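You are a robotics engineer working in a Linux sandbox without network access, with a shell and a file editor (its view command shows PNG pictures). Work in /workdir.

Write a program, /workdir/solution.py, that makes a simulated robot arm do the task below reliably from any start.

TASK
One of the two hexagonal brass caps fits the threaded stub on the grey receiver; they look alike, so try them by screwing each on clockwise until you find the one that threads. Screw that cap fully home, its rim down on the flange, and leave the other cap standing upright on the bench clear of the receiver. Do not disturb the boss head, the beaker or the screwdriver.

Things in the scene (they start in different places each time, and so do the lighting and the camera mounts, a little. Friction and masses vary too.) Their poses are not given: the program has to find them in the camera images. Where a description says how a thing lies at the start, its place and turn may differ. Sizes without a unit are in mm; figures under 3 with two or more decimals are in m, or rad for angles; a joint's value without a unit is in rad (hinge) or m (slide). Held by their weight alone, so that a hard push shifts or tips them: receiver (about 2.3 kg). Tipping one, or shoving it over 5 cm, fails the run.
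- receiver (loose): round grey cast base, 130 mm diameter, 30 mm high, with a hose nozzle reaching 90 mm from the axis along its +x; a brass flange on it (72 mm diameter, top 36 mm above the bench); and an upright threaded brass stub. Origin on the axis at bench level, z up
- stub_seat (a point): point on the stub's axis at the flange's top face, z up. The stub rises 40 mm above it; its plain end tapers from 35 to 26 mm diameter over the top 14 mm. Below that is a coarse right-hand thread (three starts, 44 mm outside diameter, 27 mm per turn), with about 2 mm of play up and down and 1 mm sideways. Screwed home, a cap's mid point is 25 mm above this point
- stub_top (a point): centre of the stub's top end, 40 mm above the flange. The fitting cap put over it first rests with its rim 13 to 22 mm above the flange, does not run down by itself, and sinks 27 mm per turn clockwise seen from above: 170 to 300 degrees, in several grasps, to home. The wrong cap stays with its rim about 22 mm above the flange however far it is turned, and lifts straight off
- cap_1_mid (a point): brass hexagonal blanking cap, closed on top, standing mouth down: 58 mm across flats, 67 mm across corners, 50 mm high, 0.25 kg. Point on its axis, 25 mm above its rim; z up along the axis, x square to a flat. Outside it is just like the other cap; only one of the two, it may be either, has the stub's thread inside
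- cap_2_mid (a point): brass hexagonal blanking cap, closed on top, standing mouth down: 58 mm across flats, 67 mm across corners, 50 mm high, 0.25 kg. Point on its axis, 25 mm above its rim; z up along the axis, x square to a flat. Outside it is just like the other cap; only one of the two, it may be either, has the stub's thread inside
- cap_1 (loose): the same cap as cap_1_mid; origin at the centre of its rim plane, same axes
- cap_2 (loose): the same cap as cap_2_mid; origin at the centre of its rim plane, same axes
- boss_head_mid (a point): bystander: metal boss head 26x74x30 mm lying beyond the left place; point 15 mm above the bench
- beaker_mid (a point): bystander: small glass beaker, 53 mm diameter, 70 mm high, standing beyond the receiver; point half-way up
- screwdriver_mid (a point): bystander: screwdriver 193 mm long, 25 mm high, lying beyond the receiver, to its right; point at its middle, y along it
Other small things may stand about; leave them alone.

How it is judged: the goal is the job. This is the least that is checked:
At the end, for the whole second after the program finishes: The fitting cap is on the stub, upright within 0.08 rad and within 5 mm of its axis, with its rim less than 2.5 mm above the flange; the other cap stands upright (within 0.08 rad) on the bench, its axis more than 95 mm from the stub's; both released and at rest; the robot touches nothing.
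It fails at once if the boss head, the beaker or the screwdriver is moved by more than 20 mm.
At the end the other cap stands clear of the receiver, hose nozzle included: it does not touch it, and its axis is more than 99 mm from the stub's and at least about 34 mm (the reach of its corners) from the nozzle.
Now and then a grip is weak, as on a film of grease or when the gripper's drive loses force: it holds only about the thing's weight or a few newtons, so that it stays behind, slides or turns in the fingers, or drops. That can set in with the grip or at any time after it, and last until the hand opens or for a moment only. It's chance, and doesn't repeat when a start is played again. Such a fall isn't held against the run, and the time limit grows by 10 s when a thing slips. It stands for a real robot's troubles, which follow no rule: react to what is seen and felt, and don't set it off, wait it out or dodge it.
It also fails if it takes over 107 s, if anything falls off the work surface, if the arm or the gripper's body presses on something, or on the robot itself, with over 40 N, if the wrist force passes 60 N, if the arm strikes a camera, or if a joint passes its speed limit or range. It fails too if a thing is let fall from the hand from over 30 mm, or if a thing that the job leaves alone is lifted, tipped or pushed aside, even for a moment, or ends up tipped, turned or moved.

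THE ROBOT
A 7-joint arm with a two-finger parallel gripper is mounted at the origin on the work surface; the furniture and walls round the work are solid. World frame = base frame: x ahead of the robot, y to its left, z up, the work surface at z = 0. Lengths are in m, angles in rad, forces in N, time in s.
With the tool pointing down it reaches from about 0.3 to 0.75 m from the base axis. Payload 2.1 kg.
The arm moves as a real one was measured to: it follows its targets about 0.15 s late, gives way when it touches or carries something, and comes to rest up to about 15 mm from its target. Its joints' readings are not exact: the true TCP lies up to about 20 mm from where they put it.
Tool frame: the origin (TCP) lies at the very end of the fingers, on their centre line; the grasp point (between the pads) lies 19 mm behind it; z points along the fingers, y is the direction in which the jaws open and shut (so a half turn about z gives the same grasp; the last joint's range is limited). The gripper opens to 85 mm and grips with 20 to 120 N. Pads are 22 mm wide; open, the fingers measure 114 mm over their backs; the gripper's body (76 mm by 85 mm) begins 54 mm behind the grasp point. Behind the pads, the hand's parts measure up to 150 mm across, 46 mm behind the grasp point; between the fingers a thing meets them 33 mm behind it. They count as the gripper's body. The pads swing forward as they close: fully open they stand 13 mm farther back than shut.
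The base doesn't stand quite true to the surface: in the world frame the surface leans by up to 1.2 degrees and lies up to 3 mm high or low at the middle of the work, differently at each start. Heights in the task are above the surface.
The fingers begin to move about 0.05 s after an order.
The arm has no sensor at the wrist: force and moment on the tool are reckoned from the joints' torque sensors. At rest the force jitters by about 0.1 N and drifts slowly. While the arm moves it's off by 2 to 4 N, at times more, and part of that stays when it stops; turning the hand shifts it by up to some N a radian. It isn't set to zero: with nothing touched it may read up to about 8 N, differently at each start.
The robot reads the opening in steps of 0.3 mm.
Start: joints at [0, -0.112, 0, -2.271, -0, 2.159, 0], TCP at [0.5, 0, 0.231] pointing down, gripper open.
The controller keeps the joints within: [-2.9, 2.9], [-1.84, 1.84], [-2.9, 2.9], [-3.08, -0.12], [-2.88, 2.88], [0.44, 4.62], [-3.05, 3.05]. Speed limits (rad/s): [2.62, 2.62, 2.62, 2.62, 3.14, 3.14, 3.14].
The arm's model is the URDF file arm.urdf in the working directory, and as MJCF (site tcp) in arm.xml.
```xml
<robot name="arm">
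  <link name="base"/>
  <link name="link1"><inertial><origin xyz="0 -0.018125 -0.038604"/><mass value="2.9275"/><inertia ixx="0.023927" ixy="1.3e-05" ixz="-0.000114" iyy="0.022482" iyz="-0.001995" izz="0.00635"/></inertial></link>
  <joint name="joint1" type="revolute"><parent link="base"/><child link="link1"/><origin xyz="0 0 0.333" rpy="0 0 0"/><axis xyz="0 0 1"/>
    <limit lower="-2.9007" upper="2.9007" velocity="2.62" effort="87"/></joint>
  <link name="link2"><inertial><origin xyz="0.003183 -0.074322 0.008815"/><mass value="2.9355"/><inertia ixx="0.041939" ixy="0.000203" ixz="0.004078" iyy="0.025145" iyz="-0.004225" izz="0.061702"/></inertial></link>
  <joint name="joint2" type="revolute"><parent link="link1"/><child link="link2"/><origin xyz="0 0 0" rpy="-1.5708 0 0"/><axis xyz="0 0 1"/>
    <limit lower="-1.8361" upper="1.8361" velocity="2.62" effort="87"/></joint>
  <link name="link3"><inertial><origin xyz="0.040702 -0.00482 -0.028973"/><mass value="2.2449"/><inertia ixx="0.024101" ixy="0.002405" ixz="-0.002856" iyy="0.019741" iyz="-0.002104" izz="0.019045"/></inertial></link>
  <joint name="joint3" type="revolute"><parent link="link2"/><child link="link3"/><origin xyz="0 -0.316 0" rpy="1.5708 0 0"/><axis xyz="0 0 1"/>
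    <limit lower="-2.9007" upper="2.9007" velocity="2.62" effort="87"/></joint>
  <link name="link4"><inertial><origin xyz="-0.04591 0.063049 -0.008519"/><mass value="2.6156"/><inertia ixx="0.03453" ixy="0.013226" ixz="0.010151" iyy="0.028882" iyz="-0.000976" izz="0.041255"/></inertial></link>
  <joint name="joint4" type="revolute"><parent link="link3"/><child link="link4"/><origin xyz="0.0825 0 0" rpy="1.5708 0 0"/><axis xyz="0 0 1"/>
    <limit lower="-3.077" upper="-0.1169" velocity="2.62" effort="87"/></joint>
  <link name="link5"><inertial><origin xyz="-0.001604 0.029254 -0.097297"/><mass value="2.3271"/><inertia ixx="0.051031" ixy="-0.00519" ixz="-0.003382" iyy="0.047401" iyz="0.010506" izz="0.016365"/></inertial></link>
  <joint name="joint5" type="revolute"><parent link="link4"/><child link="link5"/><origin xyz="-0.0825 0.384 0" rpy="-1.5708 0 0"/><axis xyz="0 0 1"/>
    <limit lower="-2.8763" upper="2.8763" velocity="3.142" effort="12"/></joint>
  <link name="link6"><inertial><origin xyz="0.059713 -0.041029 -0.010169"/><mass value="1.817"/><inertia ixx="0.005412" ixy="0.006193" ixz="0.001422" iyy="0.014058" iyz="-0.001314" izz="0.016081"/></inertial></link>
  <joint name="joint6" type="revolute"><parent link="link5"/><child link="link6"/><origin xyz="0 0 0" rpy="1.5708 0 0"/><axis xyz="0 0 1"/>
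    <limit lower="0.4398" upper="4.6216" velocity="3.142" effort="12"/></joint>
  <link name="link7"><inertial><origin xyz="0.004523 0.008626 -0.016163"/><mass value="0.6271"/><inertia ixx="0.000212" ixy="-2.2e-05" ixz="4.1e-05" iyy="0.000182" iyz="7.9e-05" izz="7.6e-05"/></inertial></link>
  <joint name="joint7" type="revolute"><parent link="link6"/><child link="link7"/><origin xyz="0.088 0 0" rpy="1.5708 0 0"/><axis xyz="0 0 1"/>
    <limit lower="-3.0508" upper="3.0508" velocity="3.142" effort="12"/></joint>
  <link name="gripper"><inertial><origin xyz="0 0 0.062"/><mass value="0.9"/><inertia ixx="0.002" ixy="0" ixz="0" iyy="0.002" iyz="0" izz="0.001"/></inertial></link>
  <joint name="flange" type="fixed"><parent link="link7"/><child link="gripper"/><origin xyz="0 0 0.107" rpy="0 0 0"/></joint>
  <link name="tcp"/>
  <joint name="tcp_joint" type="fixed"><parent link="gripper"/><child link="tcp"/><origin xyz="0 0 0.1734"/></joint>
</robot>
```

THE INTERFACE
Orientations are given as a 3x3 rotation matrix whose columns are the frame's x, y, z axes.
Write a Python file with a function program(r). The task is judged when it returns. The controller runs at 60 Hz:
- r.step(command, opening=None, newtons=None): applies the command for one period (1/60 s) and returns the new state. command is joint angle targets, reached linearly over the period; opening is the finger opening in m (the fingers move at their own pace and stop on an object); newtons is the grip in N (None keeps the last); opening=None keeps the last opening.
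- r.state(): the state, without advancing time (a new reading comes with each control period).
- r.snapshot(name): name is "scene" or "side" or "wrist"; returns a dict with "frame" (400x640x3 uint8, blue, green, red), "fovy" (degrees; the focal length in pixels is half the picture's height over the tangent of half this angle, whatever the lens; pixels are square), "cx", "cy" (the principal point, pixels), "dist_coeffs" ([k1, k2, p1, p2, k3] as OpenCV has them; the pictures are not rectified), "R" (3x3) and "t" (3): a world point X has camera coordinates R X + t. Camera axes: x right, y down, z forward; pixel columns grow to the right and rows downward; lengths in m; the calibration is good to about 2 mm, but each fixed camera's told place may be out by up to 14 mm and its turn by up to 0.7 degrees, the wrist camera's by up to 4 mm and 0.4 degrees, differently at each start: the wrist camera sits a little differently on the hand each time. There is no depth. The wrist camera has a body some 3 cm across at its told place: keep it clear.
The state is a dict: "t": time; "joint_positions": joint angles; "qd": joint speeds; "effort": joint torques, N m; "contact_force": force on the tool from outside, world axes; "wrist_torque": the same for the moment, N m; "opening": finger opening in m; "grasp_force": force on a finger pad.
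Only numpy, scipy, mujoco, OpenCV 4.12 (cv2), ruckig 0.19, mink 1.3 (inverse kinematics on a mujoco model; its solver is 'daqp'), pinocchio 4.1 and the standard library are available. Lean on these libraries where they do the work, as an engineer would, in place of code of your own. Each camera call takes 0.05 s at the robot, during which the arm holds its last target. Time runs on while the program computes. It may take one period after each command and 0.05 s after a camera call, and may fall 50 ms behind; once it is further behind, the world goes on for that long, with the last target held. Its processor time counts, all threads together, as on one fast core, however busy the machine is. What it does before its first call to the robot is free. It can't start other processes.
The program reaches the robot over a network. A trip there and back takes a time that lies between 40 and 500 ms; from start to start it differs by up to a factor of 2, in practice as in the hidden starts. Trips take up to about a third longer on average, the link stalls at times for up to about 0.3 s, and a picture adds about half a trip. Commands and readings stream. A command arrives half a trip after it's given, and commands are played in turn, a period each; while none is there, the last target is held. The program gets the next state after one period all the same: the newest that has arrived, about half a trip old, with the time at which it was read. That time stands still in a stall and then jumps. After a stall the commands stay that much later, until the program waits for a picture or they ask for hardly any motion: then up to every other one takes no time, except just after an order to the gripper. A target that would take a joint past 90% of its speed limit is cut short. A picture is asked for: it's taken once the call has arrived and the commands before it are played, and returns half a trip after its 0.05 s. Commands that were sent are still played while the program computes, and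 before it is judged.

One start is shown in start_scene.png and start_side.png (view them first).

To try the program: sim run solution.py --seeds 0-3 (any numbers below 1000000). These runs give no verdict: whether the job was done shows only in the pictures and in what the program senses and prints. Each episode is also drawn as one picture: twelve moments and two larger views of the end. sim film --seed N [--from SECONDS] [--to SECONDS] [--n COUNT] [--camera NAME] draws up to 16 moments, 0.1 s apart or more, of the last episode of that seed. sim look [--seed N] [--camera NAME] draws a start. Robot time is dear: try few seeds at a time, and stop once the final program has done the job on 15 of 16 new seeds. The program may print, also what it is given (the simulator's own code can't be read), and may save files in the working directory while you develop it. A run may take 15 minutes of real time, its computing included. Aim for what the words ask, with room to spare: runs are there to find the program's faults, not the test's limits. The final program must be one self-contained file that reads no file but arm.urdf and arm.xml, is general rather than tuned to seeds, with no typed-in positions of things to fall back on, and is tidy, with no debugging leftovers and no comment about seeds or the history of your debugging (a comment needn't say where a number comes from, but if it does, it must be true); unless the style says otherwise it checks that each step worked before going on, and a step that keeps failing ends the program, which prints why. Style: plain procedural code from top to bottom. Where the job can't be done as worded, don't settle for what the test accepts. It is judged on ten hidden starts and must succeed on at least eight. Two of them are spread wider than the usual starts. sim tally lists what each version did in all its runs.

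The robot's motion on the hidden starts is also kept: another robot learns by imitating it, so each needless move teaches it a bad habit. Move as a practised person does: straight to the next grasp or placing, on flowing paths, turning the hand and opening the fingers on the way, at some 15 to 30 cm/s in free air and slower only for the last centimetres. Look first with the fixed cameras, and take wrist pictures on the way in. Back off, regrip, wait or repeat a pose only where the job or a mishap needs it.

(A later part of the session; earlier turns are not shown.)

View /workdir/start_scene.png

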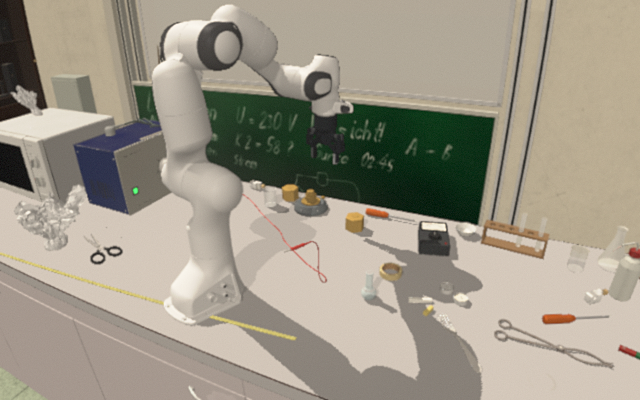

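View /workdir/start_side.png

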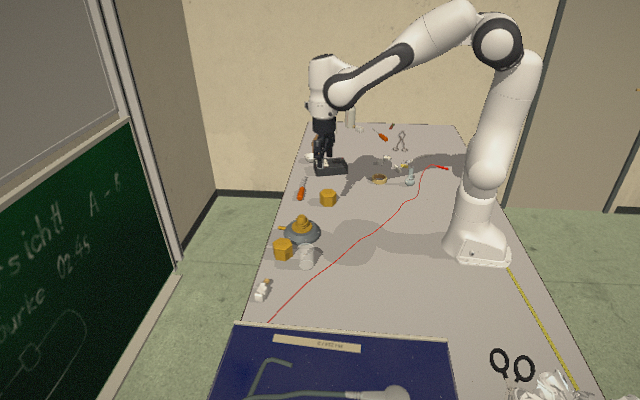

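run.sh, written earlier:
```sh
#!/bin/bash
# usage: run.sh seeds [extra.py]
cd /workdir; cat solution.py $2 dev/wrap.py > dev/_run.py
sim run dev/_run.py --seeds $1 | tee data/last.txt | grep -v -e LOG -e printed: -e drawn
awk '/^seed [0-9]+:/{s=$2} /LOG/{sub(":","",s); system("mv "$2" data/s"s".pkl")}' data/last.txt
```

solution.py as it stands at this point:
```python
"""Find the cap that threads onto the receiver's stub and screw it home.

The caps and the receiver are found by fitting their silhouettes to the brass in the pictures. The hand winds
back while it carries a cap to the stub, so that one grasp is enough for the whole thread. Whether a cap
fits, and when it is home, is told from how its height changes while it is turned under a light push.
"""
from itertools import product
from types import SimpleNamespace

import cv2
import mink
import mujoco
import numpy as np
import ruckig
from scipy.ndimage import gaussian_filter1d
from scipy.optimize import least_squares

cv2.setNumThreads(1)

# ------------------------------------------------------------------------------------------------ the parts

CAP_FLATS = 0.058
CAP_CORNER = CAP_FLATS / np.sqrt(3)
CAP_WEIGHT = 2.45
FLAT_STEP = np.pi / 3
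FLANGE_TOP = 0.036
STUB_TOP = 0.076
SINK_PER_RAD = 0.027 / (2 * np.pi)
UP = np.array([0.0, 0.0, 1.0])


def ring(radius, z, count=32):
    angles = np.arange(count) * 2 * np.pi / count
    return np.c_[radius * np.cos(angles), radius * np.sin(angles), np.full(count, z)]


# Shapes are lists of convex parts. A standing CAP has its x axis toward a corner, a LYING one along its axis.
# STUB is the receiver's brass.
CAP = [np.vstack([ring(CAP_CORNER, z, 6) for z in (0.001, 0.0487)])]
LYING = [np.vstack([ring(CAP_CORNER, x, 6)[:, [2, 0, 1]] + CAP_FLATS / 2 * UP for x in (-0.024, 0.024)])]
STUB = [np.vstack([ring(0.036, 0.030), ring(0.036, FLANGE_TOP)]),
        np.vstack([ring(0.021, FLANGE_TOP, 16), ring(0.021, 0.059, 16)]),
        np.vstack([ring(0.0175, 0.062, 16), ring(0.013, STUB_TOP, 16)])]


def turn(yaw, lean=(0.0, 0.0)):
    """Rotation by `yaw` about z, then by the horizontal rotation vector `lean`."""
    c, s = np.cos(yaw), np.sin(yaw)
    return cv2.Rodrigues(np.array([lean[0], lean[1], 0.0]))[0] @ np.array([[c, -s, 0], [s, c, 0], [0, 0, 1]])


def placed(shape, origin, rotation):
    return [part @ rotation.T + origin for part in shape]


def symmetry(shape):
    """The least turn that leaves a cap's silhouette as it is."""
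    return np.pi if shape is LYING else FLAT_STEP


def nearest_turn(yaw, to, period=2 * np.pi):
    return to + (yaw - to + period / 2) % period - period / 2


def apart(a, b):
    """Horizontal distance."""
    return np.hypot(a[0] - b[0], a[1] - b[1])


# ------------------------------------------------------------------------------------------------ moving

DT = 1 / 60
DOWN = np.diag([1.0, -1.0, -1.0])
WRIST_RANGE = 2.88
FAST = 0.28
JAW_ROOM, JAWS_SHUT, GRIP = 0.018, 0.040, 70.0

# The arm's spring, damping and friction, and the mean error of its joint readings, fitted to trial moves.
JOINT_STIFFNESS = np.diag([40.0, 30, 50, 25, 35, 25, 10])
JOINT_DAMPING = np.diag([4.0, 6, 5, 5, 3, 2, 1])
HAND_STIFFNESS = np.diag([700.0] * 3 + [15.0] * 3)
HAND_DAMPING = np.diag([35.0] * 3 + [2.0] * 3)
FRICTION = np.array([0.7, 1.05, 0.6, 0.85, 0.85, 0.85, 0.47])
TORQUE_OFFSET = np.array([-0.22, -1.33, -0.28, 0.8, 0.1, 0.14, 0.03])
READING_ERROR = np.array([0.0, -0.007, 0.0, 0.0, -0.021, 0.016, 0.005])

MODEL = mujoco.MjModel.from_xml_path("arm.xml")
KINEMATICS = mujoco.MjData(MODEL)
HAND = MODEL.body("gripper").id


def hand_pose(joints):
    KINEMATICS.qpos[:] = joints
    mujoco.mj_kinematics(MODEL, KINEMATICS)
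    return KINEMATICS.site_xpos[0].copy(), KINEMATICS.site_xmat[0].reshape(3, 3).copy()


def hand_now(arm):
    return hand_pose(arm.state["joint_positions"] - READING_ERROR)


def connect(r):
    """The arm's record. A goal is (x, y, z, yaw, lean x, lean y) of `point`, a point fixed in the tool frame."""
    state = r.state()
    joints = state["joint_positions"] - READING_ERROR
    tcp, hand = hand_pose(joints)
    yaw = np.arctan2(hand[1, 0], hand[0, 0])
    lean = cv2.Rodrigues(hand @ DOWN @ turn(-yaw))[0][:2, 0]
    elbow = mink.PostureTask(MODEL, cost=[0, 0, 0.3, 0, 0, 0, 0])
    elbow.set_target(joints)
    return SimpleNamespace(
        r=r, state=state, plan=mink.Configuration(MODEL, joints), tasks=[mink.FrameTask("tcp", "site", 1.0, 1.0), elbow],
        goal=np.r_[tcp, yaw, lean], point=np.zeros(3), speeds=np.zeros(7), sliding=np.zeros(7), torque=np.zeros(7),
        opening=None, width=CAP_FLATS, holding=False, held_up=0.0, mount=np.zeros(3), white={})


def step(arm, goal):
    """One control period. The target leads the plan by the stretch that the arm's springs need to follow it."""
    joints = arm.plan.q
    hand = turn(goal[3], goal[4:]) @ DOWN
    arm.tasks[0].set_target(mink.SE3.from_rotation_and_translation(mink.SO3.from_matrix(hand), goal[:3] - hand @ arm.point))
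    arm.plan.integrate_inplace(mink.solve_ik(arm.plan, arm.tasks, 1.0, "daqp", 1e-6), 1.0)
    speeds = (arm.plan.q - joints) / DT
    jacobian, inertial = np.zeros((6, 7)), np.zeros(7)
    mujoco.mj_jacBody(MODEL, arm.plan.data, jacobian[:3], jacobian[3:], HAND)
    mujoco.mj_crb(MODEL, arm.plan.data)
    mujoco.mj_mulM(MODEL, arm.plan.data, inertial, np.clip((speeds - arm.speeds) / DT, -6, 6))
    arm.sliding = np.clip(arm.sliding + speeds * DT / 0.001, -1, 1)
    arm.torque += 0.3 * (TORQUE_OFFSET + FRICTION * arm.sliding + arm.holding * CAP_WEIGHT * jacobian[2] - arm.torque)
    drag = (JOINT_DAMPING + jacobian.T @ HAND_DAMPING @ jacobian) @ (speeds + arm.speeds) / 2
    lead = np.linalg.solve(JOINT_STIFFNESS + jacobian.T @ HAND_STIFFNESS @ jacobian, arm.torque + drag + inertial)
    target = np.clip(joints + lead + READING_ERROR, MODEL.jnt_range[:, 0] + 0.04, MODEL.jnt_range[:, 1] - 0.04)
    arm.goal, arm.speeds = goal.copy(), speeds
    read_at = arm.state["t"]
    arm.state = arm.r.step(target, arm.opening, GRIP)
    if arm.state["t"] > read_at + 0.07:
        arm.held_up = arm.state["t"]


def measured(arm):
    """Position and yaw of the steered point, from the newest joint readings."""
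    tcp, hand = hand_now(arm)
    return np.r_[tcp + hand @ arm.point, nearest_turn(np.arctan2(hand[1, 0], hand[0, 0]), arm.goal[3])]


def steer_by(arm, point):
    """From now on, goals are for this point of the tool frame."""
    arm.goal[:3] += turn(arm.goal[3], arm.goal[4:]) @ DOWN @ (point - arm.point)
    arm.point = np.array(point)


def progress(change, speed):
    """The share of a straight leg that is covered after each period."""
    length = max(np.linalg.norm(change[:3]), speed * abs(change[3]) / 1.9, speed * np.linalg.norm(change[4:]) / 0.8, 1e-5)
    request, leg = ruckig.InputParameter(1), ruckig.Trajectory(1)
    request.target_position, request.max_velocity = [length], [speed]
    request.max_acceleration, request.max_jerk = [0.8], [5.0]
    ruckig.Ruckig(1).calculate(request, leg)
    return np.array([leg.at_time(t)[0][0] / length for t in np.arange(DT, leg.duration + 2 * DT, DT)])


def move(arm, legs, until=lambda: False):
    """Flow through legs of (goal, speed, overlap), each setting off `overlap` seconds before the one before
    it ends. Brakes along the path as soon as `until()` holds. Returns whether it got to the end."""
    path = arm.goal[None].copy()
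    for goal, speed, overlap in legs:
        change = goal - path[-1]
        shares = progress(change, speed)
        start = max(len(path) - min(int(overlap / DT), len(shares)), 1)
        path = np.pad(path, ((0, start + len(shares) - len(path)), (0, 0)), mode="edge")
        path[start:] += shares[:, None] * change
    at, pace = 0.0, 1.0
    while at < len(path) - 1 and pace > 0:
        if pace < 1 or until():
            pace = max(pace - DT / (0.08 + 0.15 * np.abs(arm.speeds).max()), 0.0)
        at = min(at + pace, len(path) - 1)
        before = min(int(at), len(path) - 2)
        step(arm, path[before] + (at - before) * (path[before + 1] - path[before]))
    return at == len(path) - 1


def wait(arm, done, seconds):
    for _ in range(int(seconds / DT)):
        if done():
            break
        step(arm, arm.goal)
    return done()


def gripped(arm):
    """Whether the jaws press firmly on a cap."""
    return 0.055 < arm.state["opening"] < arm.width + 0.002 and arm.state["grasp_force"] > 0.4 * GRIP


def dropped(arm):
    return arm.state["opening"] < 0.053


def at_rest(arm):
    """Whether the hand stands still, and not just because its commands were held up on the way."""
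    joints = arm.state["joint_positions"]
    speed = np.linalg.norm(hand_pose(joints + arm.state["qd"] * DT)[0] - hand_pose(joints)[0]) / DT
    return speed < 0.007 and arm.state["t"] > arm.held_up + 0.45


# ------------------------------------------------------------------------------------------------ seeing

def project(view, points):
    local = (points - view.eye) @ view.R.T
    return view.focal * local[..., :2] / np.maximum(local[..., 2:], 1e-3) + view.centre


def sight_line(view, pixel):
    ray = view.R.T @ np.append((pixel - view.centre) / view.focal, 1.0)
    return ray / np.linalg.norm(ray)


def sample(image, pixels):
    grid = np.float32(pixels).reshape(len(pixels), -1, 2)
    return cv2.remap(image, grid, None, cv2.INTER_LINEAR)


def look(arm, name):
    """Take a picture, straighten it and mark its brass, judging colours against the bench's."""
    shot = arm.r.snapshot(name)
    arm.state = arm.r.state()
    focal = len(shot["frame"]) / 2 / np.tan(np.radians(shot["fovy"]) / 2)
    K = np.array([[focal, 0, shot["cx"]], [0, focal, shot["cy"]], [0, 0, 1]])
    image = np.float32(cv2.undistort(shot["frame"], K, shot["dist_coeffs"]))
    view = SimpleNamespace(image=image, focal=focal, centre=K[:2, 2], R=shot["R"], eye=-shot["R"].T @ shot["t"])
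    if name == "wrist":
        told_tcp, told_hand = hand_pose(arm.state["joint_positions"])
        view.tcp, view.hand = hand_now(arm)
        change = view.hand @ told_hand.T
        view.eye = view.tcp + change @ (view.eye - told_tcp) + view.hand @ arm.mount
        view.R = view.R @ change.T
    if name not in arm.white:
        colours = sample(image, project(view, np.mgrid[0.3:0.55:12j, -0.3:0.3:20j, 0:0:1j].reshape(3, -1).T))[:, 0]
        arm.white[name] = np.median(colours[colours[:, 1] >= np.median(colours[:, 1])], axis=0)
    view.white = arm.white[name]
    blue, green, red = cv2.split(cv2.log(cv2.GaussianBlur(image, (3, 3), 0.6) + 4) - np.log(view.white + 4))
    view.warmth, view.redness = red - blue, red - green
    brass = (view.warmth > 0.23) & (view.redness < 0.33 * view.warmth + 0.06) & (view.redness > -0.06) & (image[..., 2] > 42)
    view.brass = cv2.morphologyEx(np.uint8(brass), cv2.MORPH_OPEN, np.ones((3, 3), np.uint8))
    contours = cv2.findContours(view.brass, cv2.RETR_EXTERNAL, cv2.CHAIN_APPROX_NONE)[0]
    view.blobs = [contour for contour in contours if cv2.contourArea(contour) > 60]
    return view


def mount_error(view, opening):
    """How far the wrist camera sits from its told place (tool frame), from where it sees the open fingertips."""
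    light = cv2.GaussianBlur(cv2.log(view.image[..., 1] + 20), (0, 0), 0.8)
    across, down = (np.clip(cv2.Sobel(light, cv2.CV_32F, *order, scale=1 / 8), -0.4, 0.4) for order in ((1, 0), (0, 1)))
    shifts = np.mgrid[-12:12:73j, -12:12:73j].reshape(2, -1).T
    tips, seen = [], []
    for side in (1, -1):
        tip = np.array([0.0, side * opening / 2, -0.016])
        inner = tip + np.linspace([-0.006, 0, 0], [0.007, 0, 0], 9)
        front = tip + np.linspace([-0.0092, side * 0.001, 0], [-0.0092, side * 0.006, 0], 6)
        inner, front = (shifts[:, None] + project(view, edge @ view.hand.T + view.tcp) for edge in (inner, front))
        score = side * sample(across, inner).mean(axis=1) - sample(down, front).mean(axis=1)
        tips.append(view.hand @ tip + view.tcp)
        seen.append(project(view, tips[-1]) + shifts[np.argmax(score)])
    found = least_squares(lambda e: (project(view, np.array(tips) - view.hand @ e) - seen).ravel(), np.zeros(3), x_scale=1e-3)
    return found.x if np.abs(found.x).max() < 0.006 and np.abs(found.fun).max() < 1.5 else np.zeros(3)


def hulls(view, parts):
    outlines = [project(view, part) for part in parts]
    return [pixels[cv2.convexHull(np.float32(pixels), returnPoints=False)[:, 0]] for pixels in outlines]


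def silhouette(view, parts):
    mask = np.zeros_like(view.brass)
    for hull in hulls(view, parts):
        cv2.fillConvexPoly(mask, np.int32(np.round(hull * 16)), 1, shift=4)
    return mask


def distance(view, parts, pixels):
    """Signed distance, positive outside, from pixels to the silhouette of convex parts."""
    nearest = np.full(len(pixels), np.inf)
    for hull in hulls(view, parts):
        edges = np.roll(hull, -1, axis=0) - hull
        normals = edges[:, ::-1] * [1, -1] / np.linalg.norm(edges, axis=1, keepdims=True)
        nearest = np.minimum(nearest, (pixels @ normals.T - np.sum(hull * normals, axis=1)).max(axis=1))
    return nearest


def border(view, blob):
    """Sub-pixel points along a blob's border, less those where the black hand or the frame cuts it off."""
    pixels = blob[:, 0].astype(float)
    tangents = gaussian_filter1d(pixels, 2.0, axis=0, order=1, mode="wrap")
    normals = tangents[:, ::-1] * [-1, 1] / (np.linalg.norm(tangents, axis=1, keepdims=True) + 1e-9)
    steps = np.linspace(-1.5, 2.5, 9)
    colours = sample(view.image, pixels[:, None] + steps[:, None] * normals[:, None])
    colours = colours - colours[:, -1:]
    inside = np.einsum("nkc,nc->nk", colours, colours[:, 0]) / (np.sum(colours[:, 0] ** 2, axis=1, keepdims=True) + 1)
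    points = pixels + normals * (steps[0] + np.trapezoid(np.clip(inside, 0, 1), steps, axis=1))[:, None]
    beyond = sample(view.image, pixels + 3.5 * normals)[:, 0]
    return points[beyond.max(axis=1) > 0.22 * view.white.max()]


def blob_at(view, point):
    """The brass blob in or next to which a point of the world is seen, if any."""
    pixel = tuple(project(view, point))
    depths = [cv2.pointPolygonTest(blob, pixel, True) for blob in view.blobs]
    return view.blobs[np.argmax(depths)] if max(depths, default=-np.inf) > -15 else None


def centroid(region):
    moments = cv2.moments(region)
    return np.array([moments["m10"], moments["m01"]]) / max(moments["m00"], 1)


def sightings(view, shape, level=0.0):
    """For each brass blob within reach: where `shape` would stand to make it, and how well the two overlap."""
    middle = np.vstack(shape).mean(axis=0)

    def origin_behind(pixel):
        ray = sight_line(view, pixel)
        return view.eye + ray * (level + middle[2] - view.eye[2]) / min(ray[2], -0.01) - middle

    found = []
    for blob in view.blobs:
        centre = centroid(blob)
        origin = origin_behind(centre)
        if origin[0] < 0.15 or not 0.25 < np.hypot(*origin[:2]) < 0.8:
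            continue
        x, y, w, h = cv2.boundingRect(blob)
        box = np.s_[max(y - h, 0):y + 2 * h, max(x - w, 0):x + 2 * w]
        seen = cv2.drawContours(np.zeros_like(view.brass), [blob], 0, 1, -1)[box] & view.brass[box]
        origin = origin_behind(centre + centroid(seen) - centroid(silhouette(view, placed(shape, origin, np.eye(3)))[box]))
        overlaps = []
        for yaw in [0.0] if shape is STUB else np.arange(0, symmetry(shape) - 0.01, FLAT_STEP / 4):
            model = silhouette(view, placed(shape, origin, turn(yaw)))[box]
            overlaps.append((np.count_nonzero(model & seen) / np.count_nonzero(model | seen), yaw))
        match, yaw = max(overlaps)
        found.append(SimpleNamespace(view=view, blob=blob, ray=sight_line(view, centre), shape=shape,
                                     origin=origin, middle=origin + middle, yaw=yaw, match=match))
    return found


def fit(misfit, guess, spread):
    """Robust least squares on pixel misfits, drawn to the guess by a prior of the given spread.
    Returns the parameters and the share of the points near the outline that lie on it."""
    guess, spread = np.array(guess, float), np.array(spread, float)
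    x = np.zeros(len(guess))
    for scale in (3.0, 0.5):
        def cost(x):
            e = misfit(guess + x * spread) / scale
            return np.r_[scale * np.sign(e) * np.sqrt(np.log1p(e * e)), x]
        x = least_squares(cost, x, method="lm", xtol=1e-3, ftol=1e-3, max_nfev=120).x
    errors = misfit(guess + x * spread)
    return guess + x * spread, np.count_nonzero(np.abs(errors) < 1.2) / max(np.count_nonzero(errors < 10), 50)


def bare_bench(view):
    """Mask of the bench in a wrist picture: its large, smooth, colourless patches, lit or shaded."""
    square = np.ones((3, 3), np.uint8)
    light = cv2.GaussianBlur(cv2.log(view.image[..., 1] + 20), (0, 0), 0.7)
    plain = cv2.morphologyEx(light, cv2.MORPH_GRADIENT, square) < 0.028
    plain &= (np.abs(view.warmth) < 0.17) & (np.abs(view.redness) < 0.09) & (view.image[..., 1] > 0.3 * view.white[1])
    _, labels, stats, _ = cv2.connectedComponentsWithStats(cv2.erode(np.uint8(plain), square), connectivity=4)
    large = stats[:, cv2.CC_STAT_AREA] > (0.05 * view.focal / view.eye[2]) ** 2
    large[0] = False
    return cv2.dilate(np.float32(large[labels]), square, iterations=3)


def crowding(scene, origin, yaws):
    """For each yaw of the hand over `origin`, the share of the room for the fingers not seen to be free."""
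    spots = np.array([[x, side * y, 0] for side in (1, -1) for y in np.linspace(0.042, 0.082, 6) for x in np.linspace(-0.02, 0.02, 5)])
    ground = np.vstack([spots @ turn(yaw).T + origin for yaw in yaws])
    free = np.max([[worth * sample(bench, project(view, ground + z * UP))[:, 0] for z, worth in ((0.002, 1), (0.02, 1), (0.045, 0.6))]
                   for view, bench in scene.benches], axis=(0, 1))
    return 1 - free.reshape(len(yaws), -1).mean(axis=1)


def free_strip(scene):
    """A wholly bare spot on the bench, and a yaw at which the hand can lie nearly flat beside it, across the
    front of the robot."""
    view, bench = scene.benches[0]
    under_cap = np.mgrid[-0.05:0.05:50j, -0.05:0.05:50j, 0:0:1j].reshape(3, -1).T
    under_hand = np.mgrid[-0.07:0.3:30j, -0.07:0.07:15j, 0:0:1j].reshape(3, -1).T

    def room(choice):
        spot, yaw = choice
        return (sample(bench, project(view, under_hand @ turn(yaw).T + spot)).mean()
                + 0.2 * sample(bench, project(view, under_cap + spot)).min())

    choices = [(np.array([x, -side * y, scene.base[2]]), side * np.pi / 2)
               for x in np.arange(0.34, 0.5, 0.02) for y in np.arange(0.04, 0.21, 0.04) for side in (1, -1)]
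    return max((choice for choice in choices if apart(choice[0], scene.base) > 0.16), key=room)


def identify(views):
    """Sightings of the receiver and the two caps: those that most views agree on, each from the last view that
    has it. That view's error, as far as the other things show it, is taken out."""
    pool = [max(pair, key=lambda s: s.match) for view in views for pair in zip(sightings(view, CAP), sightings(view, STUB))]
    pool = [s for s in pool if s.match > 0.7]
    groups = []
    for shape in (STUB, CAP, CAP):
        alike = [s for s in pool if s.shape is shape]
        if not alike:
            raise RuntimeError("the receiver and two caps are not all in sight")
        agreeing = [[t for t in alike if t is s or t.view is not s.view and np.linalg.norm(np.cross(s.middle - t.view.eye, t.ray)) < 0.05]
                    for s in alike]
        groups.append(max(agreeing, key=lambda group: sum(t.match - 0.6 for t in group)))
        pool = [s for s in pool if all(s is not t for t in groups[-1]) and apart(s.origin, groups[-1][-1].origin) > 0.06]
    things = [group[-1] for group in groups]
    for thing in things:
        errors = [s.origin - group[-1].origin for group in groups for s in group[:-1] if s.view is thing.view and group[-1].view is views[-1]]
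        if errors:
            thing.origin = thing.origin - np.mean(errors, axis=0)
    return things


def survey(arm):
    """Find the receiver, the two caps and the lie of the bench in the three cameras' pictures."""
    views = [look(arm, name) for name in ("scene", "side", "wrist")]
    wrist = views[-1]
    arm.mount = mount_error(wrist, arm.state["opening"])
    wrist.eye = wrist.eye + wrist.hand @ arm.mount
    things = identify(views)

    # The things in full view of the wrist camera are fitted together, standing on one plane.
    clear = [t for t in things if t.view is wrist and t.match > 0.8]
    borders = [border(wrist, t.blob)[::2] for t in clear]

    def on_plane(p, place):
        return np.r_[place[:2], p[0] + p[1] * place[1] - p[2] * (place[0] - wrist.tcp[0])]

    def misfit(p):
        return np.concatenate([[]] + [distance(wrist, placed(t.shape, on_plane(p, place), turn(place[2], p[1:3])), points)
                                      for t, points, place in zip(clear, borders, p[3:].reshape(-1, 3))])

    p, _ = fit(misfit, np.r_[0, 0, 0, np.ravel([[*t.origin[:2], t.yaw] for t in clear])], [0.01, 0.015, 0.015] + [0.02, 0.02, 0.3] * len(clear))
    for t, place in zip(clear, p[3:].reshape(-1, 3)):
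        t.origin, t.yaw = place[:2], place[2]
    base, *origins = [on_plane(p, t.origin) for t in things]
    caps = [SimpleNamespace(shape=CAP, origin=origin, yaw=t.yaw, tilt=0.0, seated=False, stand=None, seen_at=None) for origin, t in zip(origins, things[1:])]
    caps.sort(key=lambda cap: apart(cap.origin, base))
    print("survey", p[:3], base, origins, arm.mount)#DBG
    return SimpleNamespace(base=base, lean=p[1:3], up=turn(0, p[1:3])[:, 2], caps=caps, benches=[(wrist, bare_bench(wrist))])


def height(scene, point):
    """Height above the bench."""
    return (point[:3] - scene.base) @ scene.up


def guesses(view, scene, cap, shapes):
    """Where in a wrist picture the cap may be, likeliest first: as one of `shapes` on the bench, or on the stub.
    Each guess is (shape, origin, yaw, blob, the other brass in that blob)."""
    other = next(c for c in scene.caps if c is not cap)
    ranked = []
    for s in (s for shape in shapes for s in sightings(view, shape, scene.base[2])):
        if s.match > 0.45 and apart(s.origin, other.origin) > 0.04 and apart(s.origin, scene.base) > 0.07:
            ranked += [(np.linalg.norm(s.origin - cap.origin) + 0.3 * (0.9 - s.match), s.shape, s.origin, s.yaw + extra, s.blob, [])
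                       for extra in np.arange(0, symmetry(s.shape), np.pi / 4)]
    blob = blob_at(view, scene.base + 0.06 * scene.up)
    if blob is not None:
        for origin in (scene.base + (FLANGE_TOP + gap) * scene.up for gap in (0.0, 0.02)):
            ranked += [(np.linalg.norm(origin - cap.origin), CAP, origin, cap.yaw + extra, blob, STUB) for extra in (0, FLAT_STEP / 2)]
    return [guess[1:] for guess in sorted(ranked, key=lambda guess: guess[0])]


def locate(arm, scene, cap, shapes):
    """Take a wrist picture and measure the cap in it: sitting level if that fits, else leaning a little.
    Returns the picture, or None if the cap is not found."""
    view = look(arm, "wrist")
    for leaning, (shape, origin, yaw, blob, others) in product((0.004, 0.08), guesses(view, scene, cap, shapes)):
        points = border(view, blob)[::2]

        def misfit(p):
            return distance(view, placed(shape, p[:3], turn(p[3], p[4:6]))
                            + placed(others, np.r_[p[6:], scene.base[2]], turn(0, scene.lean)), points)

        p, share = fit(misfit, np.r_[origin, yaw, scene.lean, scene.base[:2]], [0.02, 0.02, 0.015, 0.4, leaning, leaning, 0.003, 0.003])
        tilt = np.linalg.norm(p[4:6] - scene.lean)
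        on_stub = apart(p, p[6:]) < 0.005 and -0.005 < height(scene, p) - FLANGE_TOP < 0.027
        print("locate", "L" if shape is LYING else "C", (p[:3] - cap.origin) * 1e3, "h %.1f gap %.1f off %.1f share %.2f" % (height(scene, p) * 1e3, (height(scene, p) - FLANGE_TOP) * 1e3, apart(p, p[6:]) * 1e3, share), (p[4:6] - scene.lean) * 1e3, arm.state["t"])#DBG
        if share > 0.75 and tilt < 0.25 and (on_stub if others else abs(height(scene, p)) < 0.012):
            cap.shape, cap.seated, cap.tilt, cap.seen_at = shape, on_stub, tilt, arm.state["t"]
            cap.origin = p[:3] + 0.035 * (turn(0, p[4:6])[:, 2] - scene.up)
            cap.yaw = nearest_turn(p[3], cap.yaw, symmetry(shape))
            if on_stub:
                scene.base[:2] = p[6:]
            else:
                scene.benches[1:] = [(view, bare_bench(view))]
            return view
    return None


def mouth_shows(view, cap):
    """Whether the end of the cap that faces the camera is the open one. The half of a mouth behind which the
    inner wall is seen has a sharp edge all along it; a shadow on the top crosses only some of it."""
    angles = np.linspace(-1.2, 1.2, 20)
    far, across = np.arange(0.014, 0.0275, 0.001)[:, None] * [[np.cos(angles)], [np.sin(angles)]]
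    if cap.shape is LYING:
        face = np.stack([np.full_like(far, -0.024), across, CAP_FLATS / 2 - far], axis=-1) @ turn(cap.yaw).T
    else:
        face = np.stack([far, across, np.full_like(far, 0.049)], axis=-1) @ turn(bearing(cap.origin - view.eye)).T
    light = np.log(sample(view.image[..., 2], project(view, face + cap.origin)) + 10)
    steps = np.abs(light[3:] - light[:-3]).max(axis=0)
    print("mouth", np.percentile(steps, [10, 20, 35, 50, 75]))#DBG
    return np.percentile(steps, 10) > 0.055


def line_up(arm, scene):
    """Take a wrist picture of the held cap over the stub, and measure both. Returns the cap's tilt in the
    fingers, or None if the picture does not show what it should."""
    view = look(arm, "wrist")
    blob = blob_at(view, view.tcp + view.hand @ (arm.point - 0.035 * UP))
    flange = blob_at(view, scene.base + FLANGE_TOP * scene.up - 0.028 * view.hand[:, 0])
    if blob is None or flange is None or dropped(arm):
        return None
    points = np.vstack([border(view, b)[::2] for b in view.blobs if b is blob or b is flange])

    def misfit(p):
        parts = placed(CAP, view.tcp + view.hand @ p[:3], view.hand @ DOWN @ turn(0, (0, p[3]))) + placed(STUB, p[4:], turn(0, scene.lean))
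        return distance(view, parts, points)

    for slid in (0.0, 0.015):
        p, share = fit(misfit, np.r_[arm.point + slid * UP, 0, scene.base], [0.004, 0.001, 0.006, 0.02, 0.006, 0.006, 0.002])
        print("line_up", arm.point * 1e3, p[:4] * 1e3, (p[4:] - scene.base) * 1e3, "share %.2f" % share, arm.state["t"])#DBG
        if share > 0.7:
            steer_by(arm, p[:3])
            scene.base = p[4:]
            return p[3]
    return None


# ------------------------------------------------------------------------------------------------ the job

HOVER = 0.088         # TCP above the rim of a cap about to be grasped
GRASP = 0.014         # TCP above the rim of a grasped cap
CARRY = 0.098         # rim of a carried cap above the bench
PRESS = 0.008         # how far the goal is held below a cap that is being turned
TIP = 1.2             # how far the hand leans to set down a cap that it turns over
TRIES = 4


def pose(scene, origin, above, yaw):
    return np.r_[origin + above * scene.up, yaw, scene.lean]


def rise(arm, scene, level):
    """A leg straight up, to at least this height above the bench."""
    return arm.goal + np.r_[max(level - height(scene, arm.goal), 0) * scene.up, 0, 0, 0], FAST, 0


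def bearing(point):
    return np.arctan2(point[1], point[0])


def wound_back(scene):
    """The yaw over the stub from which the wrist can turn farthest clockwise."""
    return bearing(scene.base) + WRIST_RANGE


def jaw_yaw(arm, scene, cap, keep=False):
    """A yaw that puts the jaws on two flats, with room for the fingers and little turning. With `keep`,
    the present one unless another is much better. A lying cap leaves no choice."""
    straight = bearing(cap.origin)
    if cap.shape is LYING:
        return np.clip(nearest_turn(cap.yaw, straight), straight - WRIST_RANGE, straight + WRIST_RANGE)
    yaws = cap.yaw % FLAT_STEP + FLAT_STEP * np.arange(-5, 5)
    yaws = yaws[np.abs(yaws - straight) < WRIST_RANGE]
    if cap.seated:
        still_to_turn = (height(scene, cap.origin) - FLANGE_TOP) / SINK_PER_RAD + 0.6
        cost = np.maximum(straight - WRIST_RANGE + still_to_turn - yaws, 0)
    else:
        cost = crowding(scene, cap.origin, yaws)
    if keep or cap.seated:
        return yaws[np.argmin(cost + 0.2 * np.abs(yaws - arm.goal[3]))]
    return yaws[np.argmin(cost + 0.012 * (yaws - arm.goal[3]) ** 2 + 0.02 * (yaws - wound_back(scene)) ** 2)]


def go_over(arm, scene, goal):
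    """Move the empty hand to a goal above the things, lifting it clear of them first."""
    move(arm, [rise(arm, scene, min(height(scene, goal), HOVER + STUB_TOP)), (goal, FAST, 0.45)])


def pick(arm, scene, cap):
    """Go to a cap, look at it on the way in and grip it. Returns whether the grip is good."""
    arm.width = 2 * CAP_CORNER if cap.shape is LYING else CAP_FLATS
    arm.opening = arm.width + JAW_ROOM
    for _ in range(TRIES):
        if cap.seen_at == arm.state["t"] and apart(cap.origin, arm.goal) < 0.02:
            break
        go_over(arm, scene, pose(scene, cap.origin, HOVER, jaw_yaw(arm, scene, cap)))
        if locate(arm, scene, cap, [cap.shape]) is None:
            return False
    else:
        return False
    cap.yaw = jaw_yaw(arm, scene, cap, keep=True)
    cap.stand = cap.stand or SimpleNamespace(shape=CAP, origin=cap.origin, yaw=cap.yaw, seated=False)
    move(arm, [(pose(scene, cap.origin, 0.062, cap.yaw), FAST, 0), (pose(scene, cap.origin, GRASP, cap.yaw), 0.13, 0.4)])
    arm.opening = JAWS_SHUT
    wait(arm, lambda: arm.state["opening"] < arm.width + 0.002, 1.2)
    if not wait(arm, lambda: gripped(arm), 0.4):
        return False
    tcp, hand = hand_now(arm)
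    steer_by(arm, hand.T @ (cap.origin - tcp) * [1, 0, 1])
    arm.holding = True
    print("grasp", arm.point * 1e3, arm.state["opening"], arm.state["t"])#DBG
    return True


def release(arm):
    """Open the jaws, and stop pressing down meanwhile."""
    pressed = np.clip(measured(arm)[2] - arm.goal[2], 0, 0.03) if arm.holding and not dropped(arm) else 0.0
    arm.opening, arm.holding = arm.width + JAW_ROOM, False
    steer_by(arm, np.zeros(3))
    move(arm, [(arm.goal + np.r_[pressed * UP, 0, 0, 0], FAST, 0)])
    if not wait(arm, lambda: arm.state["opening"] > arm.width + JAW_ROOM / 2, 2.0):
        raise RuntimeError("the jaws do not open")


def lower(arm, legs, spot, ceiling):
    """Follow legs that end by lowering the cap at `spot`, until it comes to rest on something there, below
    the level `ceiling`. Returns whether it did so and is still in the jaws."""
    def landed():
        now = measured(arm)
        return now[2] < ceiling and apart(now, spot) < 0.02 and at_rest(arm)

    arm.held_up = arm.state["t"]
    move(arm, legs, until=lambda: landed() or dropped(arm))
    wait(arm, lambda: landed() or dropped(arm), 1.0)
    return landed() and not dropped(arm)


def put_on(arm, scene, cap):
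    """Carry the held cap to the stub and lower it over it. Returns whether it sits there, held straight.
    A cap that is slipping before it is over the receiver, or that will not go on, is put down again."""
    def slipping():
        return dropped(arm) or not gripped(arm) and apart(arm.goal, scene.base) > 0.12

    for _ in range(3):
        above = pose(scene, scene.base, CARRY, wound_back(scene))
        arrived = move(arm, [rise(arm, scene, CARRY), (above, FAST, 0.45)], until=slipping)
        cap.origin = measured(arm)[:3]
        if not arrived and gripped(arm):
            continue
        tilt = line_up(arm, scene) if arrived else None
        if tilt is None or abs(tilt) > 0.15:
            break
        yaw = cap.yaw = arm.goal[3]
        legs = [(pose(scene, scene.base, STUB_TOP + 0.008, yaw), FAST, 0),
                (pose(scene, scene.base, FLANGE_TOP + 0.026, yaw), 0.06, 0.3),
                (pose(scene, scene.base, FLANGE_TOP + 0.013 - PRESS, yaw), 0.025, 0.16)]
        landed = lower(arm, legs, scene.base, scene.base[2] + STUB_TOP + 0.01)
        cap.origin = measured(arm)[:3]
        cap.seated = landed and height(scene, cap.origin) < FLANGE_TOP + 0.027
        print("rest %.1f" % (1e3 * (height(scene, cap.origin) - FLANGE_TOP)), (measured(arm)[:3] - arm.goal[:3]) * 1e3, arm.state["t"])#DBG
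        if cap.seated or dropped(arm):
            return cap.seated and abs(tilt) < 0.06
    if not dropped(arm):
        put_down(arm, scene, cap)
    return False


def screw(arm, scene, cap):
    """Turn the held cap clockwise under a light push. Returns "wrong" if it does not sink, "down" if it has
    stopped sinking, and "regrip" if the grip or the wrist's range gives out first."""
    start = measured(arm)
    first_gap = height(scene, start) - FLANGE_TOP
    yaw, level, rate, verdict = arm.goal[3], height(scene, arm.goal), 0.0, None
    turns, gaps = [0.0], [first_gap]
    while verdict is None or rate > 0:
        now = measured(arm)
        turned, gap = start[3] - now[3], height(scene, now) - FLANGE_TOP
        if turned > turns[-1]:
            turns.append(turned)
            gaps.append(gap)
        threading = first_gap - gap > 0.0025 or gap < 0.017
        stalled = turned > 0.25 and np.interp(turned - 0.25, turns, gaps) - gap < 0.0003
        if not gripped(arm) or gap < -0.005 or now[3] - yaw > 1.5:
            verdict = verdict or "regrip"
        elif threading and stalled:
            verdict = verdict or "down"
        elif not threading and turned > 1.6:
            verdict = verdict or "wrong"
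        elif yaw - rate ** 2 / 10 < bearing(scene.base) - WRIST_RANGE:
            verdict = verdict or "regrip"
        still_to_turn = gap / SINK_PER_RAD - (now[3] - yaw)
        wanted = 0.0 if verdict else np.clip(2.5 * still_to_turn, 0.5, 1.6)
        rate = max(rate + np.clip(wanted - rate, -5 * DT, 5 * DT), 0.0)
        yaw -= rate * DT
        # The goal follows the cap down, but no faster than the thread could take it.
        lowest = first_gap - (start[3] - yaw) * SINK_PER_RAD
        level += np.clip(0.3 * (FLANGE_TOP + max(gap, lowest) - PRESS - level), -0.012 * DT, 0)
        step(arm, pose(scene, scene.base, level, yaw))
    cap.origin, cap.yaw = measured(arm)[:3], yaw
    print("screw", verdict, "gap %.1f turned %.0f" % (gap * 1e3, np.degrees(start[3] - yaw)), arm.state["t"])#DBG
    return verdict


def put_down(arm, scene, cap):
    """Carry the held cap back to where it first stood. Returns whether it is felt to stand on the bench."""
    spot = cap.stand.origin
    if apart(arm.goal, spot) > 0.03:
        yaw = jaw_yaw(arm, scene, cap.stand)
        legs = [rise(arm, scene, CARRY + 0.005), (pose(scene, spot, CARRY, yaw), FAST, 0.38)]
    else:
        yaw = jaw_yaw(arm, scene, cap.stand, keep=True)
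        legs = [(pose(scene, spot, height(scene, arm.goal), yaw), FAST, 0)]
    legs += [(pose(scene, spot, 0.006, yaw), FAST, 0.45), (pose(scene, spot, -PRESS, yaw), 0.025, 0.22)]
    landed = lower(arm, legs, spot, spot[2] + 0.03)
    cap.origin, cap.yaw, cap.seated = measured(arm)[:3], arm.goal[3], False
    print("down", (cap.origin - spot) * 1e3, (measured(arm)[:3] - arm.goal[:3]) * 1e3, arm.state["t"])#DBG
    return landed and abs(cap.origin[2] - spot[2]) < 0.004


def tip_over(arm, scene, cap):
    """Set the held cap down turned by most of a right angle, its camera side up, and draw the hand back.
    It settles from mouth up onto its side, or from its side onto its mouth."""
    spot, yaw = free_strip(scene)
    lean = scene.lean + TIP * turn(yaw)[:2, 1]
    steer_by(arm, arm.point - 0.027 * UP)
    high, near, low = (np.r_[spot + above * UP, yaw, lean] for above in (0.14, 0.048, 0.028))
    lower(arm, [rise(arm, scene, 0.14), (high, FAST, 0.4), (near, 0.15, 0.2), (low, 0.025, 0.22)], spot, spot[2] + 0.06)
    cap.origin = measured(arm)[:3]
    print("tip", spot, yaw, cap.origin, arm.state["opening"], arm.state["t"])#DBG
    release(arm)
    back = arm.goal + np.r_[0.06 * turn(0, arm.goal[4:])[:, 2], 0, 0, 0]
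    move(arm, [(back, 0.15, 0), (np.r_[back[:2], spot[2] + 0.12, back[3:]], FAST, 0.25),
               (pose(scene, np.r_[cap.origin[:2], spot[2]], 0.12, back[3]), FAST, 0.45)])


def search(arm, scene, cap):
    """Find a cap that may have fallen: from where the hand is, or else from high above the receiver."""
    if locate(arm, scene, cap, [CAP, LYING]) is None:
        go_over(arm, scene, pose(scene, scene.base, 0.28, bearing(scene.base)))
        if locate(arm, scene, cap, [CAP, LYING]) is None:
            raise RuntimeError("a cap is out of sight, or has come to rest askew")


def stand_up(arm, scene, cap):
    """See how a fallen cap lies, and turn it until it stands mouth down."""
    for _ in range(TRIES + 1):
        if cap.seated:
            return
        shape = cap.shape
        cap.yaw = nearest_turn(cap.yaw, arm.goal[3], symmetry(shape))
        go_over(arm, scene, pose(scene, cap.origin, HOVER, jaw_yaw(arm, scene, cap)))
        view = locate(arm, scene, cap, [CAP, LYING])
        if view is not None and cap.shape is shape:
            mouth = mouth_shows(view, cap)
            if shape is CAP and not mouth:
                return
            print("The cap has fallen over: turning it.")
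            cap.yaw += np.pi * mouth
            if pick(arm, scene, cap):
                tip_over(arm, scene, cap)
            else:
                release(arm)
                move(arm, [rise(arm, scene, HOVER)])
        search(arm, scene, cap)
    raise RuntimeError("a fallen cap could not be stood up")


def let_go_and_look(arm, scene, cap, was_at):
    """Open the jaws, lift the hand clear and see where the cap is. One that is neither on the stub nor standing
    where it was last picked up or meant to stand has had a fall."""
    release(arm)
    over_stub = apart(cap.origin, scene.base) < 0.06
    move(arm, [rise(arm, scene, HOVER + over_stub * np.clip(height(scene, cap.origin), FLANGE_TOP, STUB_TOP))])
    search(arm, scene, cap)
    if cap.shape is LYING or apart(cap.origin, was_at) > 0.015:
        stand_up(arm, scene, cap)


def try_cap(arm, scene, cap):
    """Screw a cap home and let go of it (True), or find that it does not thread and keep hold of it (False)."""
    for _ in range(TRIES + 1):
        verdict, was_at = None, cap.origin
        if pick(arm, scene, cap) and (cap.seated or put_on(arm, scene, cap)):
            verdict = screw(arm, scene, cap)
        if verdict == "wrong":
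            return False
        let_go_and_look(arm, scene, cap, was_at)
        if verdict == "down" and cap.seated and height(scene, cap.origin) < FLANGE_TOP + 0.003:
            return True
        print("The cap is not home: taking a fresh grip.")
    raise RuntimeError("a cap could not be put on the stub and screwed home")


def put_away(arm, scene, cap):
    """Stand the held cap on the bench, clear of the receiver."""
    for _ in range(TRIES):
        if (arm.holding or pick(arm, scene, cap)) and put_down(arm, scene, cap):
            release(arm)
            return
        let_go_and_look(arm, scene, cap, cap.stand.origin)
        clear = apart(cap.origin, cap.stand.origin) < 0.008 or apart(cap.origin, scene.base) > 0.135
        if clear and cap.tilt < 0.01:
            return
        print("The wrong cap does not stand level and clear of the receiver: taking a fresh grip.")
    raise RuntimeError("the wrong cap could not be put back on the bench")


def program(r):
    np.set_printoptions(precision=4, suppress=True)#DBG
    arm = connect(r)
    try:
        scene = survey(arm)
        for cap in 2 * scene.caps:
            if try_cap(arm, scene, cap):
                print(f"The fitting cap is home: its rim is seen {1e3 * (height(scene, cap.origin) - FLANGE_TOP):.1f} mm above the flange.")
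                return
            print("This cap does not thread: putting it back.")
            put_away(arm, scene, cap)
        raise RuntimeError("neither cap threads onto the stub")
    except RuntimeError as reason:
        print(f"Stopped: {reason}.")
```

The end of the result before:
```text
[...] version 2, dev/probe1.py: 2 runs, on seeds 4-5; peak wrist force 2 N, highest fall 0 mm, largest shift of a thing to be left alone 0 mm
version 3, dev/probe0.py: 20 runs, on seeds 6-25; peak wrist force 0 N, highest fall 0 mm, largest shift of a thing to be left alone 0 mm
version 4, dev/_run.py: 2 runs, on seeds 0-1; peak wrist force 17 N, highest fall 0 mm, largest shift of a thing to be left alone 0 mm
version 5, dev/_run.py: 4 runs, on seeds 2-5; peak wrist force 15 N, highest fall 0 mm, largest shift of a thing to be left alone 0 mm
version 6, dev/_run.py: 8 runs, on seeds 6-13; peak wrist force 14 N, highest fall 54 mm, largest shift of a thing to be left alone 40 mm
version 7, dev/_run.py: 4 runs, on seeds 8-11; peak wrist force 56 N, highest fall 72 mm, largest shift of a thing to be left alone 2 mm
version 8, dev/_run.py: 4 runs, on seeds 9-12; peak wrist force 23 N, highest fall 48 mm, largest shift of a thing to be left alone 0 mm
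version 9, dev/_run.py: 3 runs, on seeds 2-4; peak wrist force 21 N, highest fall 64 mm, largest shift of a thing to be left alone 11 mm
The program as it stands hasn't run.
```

```bash
cd /workdir && cat -n solution.py | sed -n 760,900p; cat dev/drop.py dev/drop2.py dev/wrap.py; ls dev data | head -80
```

```text
   760	        search(arm, scene, cap)
   761	    raise RuntimeError("a fallen cap could not be stood up")
   762	
   763	
   764	def let_go_and_look(arm, scene, cap, was_at):
   765	    """Open the jaws, lift the hand clear and see where the cap is. One that is neither on the stub nor standing
   766	    where it was last picked up or meant to stand has had a fall."""
   767	    release(arm)
   768	    over_stub = apart(cap.origin, scene.base) < 0.06
   769	    move(arm, [rise(arm, scene, HOVER + over_stub * np.clip(height(scene, cap.origin), FLANGE_TOP, STUB_TOP))])
   770	    search(arm, scene, cap)
   771	    if cap.shape is LYING or apart(cap.origin, was_at) > 0.015:
   772	        stand_up(arm, scene, cap)
   773	
   774	
   775	def try_cap(arm, scene, cap):
   776	    """Screw a cap home and let go of it (True), or find that it does not thread and keep hold of it (False)."""
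   777	    for _ in range(TRIES + 1):
   778	        verdict, was_at = None, cap.origin
   779	        if pick(arm, scene, cap) and (cap.seated or put_on(arm, scene, cap)):
   780	            verdict = screw(arm, scene, cap)
   781	        if verdict == "wrong":
   782	            return False
   783	        let_go_and_look(arm, scene, cap, was_at)
   784	        if verdict == "down" and cap.seated and height(scene, cap.origin) < FLANGE_TOP + 0.003:
   785	            return True
   786	        print("The cap is not home: taking a fresh grip.")
   787	    raise RuntimeError("a cap could not be put on the stub and screwed home")
   788	
   789	
   790	def put_away(arm, scene, cap):
   791	    """Stand the held cap on the bench, clear of the receiver."""
   792	    for _ in range(TRIES):
   793	        if (arm.holding or pick(arm, scene, cap)) and put_down(arm, scene, cap):
   794	            release(arm)
   795	            return
   796	        let_go_and_look(arm, scene, cap, cap.stand.origin)
   797	        clear = apart(cap.origin, cap.stand.origin) < 0.008 or apart(cap.origin, scene.base) > 0.135
   798	        if clear and cap.tilt < 0.01:
   799	            return
   800	        print("The wrong cap does not stand level and clear of the receiver: taking a fresh grip.")
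   801	    raise RuntimeError("the wrong cap could not be put back on the bench")
   802	
   803	
   804	def program(r):
   805	    np.set_printoptions(precision=4, suppress=True)#DBG
   806	    arm = connect(r)
   807	    try:
   808	        scene = survey(arm)
   809	        for cap in 2 * scene.caps:
   810	            if try_cap(arm, scene, cap):
   811	                print(f"The fitting cap is home: its rim is seen {1e3 * (height(scene, cap.origin) - FLANGE_TOP):.1f} mm above the flange.")
   812	                return
   813	            print("This cap does not thread: putting it back.")
   814	            put_away(arm, scene, cap)
   815	        raise RuntimeError("neither cap threads onto the stub")
   816	    except RuntimeError as reason:
   817	        print(f"Stopped: {reason}.")


# ---- fault injection: lets the first cap slide out at a random distance from the stub
import time as _t
_rng = np.random.default_rng(_t.time_ns())
_D = dict(at=_rng.uniform(0.04, 0.09), left=None, scene=None)
_survey, _step0 = survey, step
def survey(a):
    _D['scene'] = _survey(a); return _D['scene']
def step(arm, goal):
    if _D['left'] is None and arm.holding and apart(goal, _D['scene'].base) < _D['at']:
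        _D['left'] = 14; print('INJECT at %.0f mm' % (1e3 * _D['at']), arm.state['t'])
    keep = arm.opening
    if _D['left']:
        _D['left'] -= 1; arm.opening = 0.0595
    _step0(arm, goal); arm.opening = keep


# ---- fault injection: the grip lets go mid-thread, and the wrong cap slides out on its way back
import time as _t, sys as _s
_rng = np.random.default_rng(_t.time_ns())
_D = dict(at=_rng.uniform(0.02, 0.07), left=0, scene=None, done=set())
_survey, _step0 = survey, step
def survey(a):
    _D['scene'] = _survey(a); return _D['scene']
def step(arm, goal):
    f, names = _s._getframe(1), []
    while f: names.append(f.f_code.co_name); f = f.f_back
    sc = _D['scene']
    for key, hit in (('back', 'put_away' in names and arm.holding and apart(goal, sc.base) > _D['at']), ('thread', 'screw' in names and height(sc, measured(arm)) < 0.046)):
        if hit and not _D['done']:
            _D['done'].add(key); _D['left'] = 14; print('INJECT', key, '%.0f mm' % (1e3 * _D['at']), arm.state['t'])
    keep = arm.opening
    if _D['left']:
        _D['left'] -= 1; arm.opening = 0.0595
    _step0(arm, goal); arm.opening = keep


# ---- development wrapper: records everything
import pickle as _pk, time as _tm, sys as _sys, traceback as _tb
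_program = program
class _R:
    def __init__(s, r): s.r = r; s.log = []; s.pics = []
    def state(s): return s.r.state()
    def step(s, q, o=None, n=None):
        a = _sys._getframe(1).f_locals.get('arm')
        st = s.r.step(q, o, n)
        s.log.append((q, o, st, a.plan.q, a.goal, a.point, -1.0*(_sys._getframe(2).f_code.co_name=="screw"))); return st
    def snapshot(s, n):
        d = s.r.snapshot(n); s.pics.append(dict(d, name=n, k=len(s.log), state=s.r.state(), by=_sys._getframe(2).f_code.co_name)); return d
def program(r):
    w = _R(r)
    try: _program(w)
    except Exception: print(_tb.format_exc())
    f = '/workdir/data/run_%d.pkl' % (_tm.time_ns() // 1000 % 10**11); print('LOG', f)
    _pk.dump((w.log, w.pics), open(f, 'wb'))
data:
fall
last.txt
m.png
m2.png
m3.png
m4.png
p1_1799219795580.pkl
p1_1799219795759.pkl
s0.pkl
s1.pkl
s10.pkl
s11.pkl
s12.pkl
s13.pkl
s2.pkl
s3.pkl
s4.pkl
s5.pkl
s6.pkl
s7.pkl
s8.pkl
s9.pkl
start_1799219620279.pkl
start_1799219620422.pkl
start_1799219620484.pkl
start_1799219620845.pkl
start_1799219945936.pkl
start_1799219945979.pkl
start_1799219946096.pkl
start_1799219946499.pkl
start_1799219952864.pkl
start_1799219953240.pkl
start_1799219953714.pkl
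start_1799219955042.pkl
start_1799219959505.pkl
start_1799219961925.pkl
start_1799219962799.pkl
start_1799219963018.pkl
start_1799219966357.pkl
start_1799219969635.pkl
start_1799219969863.pkl
start_1799219969962.pkl
start_1799219975527.pkl
start_1799219978103.pkl
start_1799219978131.pkl
start_1799219978611.pkl
startmap.txt

dev:
_run.py
an.py
an1.py
bundle.py
col.py
col2.py
drop.py
drop2.py
drop_only.py
fake.py
fall.py
helix.py
id1.py
id2.py
id3.py
mont.py
mont2.py
mouth.py
percep.py
plot.py
probe0.py
probe1.py
replay.py
run.sh
surv.py
t1.py
t2.py
t3.py
t4.py
t5.py
```

```bash
cd /workdir && python - <<'E'
s=open('solution.py').read()
s=s.replace('''fits, and when it is home, is told from how its height changes while it is turned under a light push.
"""''','''fits, and when it is home, is told from how its height changes while it is turned under a light push.
A cap that slips is looked for with the wrist camera, stood up again if it has fallen over, and gripped anew.
"""''')
s=s.replace('''        for cap in 2 * scene.caps:
''','''        for cap in 2 * scene.caps:  # a second round only if neither cap threads in the first
''')
open('solution.py','w').write(s)
E
cat dev/drop_only.py | head -30; dev/run.sh 3-4 dev/drop_only.py
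```

```text


# ---- fault injection: lets the first cap slide out at a random distance from the stub
import time as _t
_rng = np.random.default_rng(_t.time_ns())
_D = dict(at=_rng.uniform(0.012, 0.11), left=None, scene=None)
_survey, _step0 = survey, step
def survey(a):
    _D['scene'] = _survey(a); return _D['scene']
def step(arm, goal):
    if _D['left'] is None and arm.holding and apart(goal, _D['scene'].base) < _D['at']:
        _D['left'] = 14; print('INJECT at %.0f mm' % (1e3 * _D['at']), arm.state['t'])
    keep = arm.opening
    if _D['left']:
        _D['left'] -= 1; arm.opening = 0.0595
    _step0(arm, goal); arm.opening = keep
def let_go_and_look(arm, scene, cap):
    release(arm); wait(arm, lambda: False, 0.3)
    for n in ('wrist', 'side', 'scene'): look(arm, n)
    raise RuntimeError('test')
seed 3: ran (7.52 s, 0.09 s of it while the program computed)
  peaks (forces smoothed over 0.04 s; joint_speed as a share of its limit): {'wrist_N': 12.58, 'joint_speed': 0.51}
    survey [-0.0013  0.0009 -0.0218] [ 0.5504  0.0003 -0.0001] [array([ 0.5377,  0.2598, -0.0001]), array([ 0.3793, -0.2289, -0.004 ])] [0.0006 0.0006 0.0013]
    locate C [-2.2977  1.7597  0.7348] h 0.8 gap -35.2 off 261.7 share 1.00 [ 1.8375 -1.3626] 2.8
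    grasp [-0.5703 -0.     14.2728] 0.057057000000000004 4.075
    INJECT at 97 mm 5.3667
    Traceback (most recent call last):
      File "/workdir/dev/_run.py", line 855, in program
        try: _program(w)
             ~~~~~~~~^^^
      File "/workdir/dev/_run.py", line 811, in program
        if try_cap(arm, scene, cap):
           ~~~~~~~^^^^^^^^^^^^^^^^^
      File "/workdir/dev/_run.py", line 784, in try_cap
        let_go_and_look(arm, scene, cap, was_at)
        ~~~~~~~~~~~~~~~^^^^^^^^^^^^^^^^^^^^^^^^^
    TypeError: let_go_and_look() takes 3 positional arguments but 4 were given
    
seed 4: ran (7.67 s, 0.11 s of it while the program computed)
  peaks (forces smoothed over 0.04 s; joint_speed as a share of its limit): {'wrist_N': 12.77, 'joint_speed': 0.67}
    survey [ 0.005  -0.0083  0.0031] [0.4761 0.1008 0.0043] [array([0.5305, 0.2448, 0.0029]), array([ 0.5257, -0.1625,  0.0063])] [ 0.0008  0.0006 -0.0035]
    locate C [-1.0777  0.1062  1.4068] h 1.4 gap -34.6 off 153.7 share 1.00 [ 1.0052 -0.3817] 2.5417
    grasp [-1.0515  0.     14.0039] 0.057330000000000006 3.7417
    INJECT at 31 mm 5.3833
    Traceback (most recent call last):
      File "/workdir/dev/_run.py", line 855, in program
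        try: _program(w)
             ~~~~~~~~^^^
      File "/workdir/dev/_run.py", line 811, in program
        if try_cap(arm, scene, cap):
           ~~~~~~~^^^^^^^^^^^^^^^^^
      File "/workdir/dev/_run.py", line 784, in try_cap
        let_go_and_look(arm, scene, cap, was_at)
        ~~~~~~~~~~~~~~~^^^^^^^^^^^^^^^^^^^^^^^^^
    TypeError: let_go_and_look() takes 3 positional arguments but 4 were given
    
2 run
```

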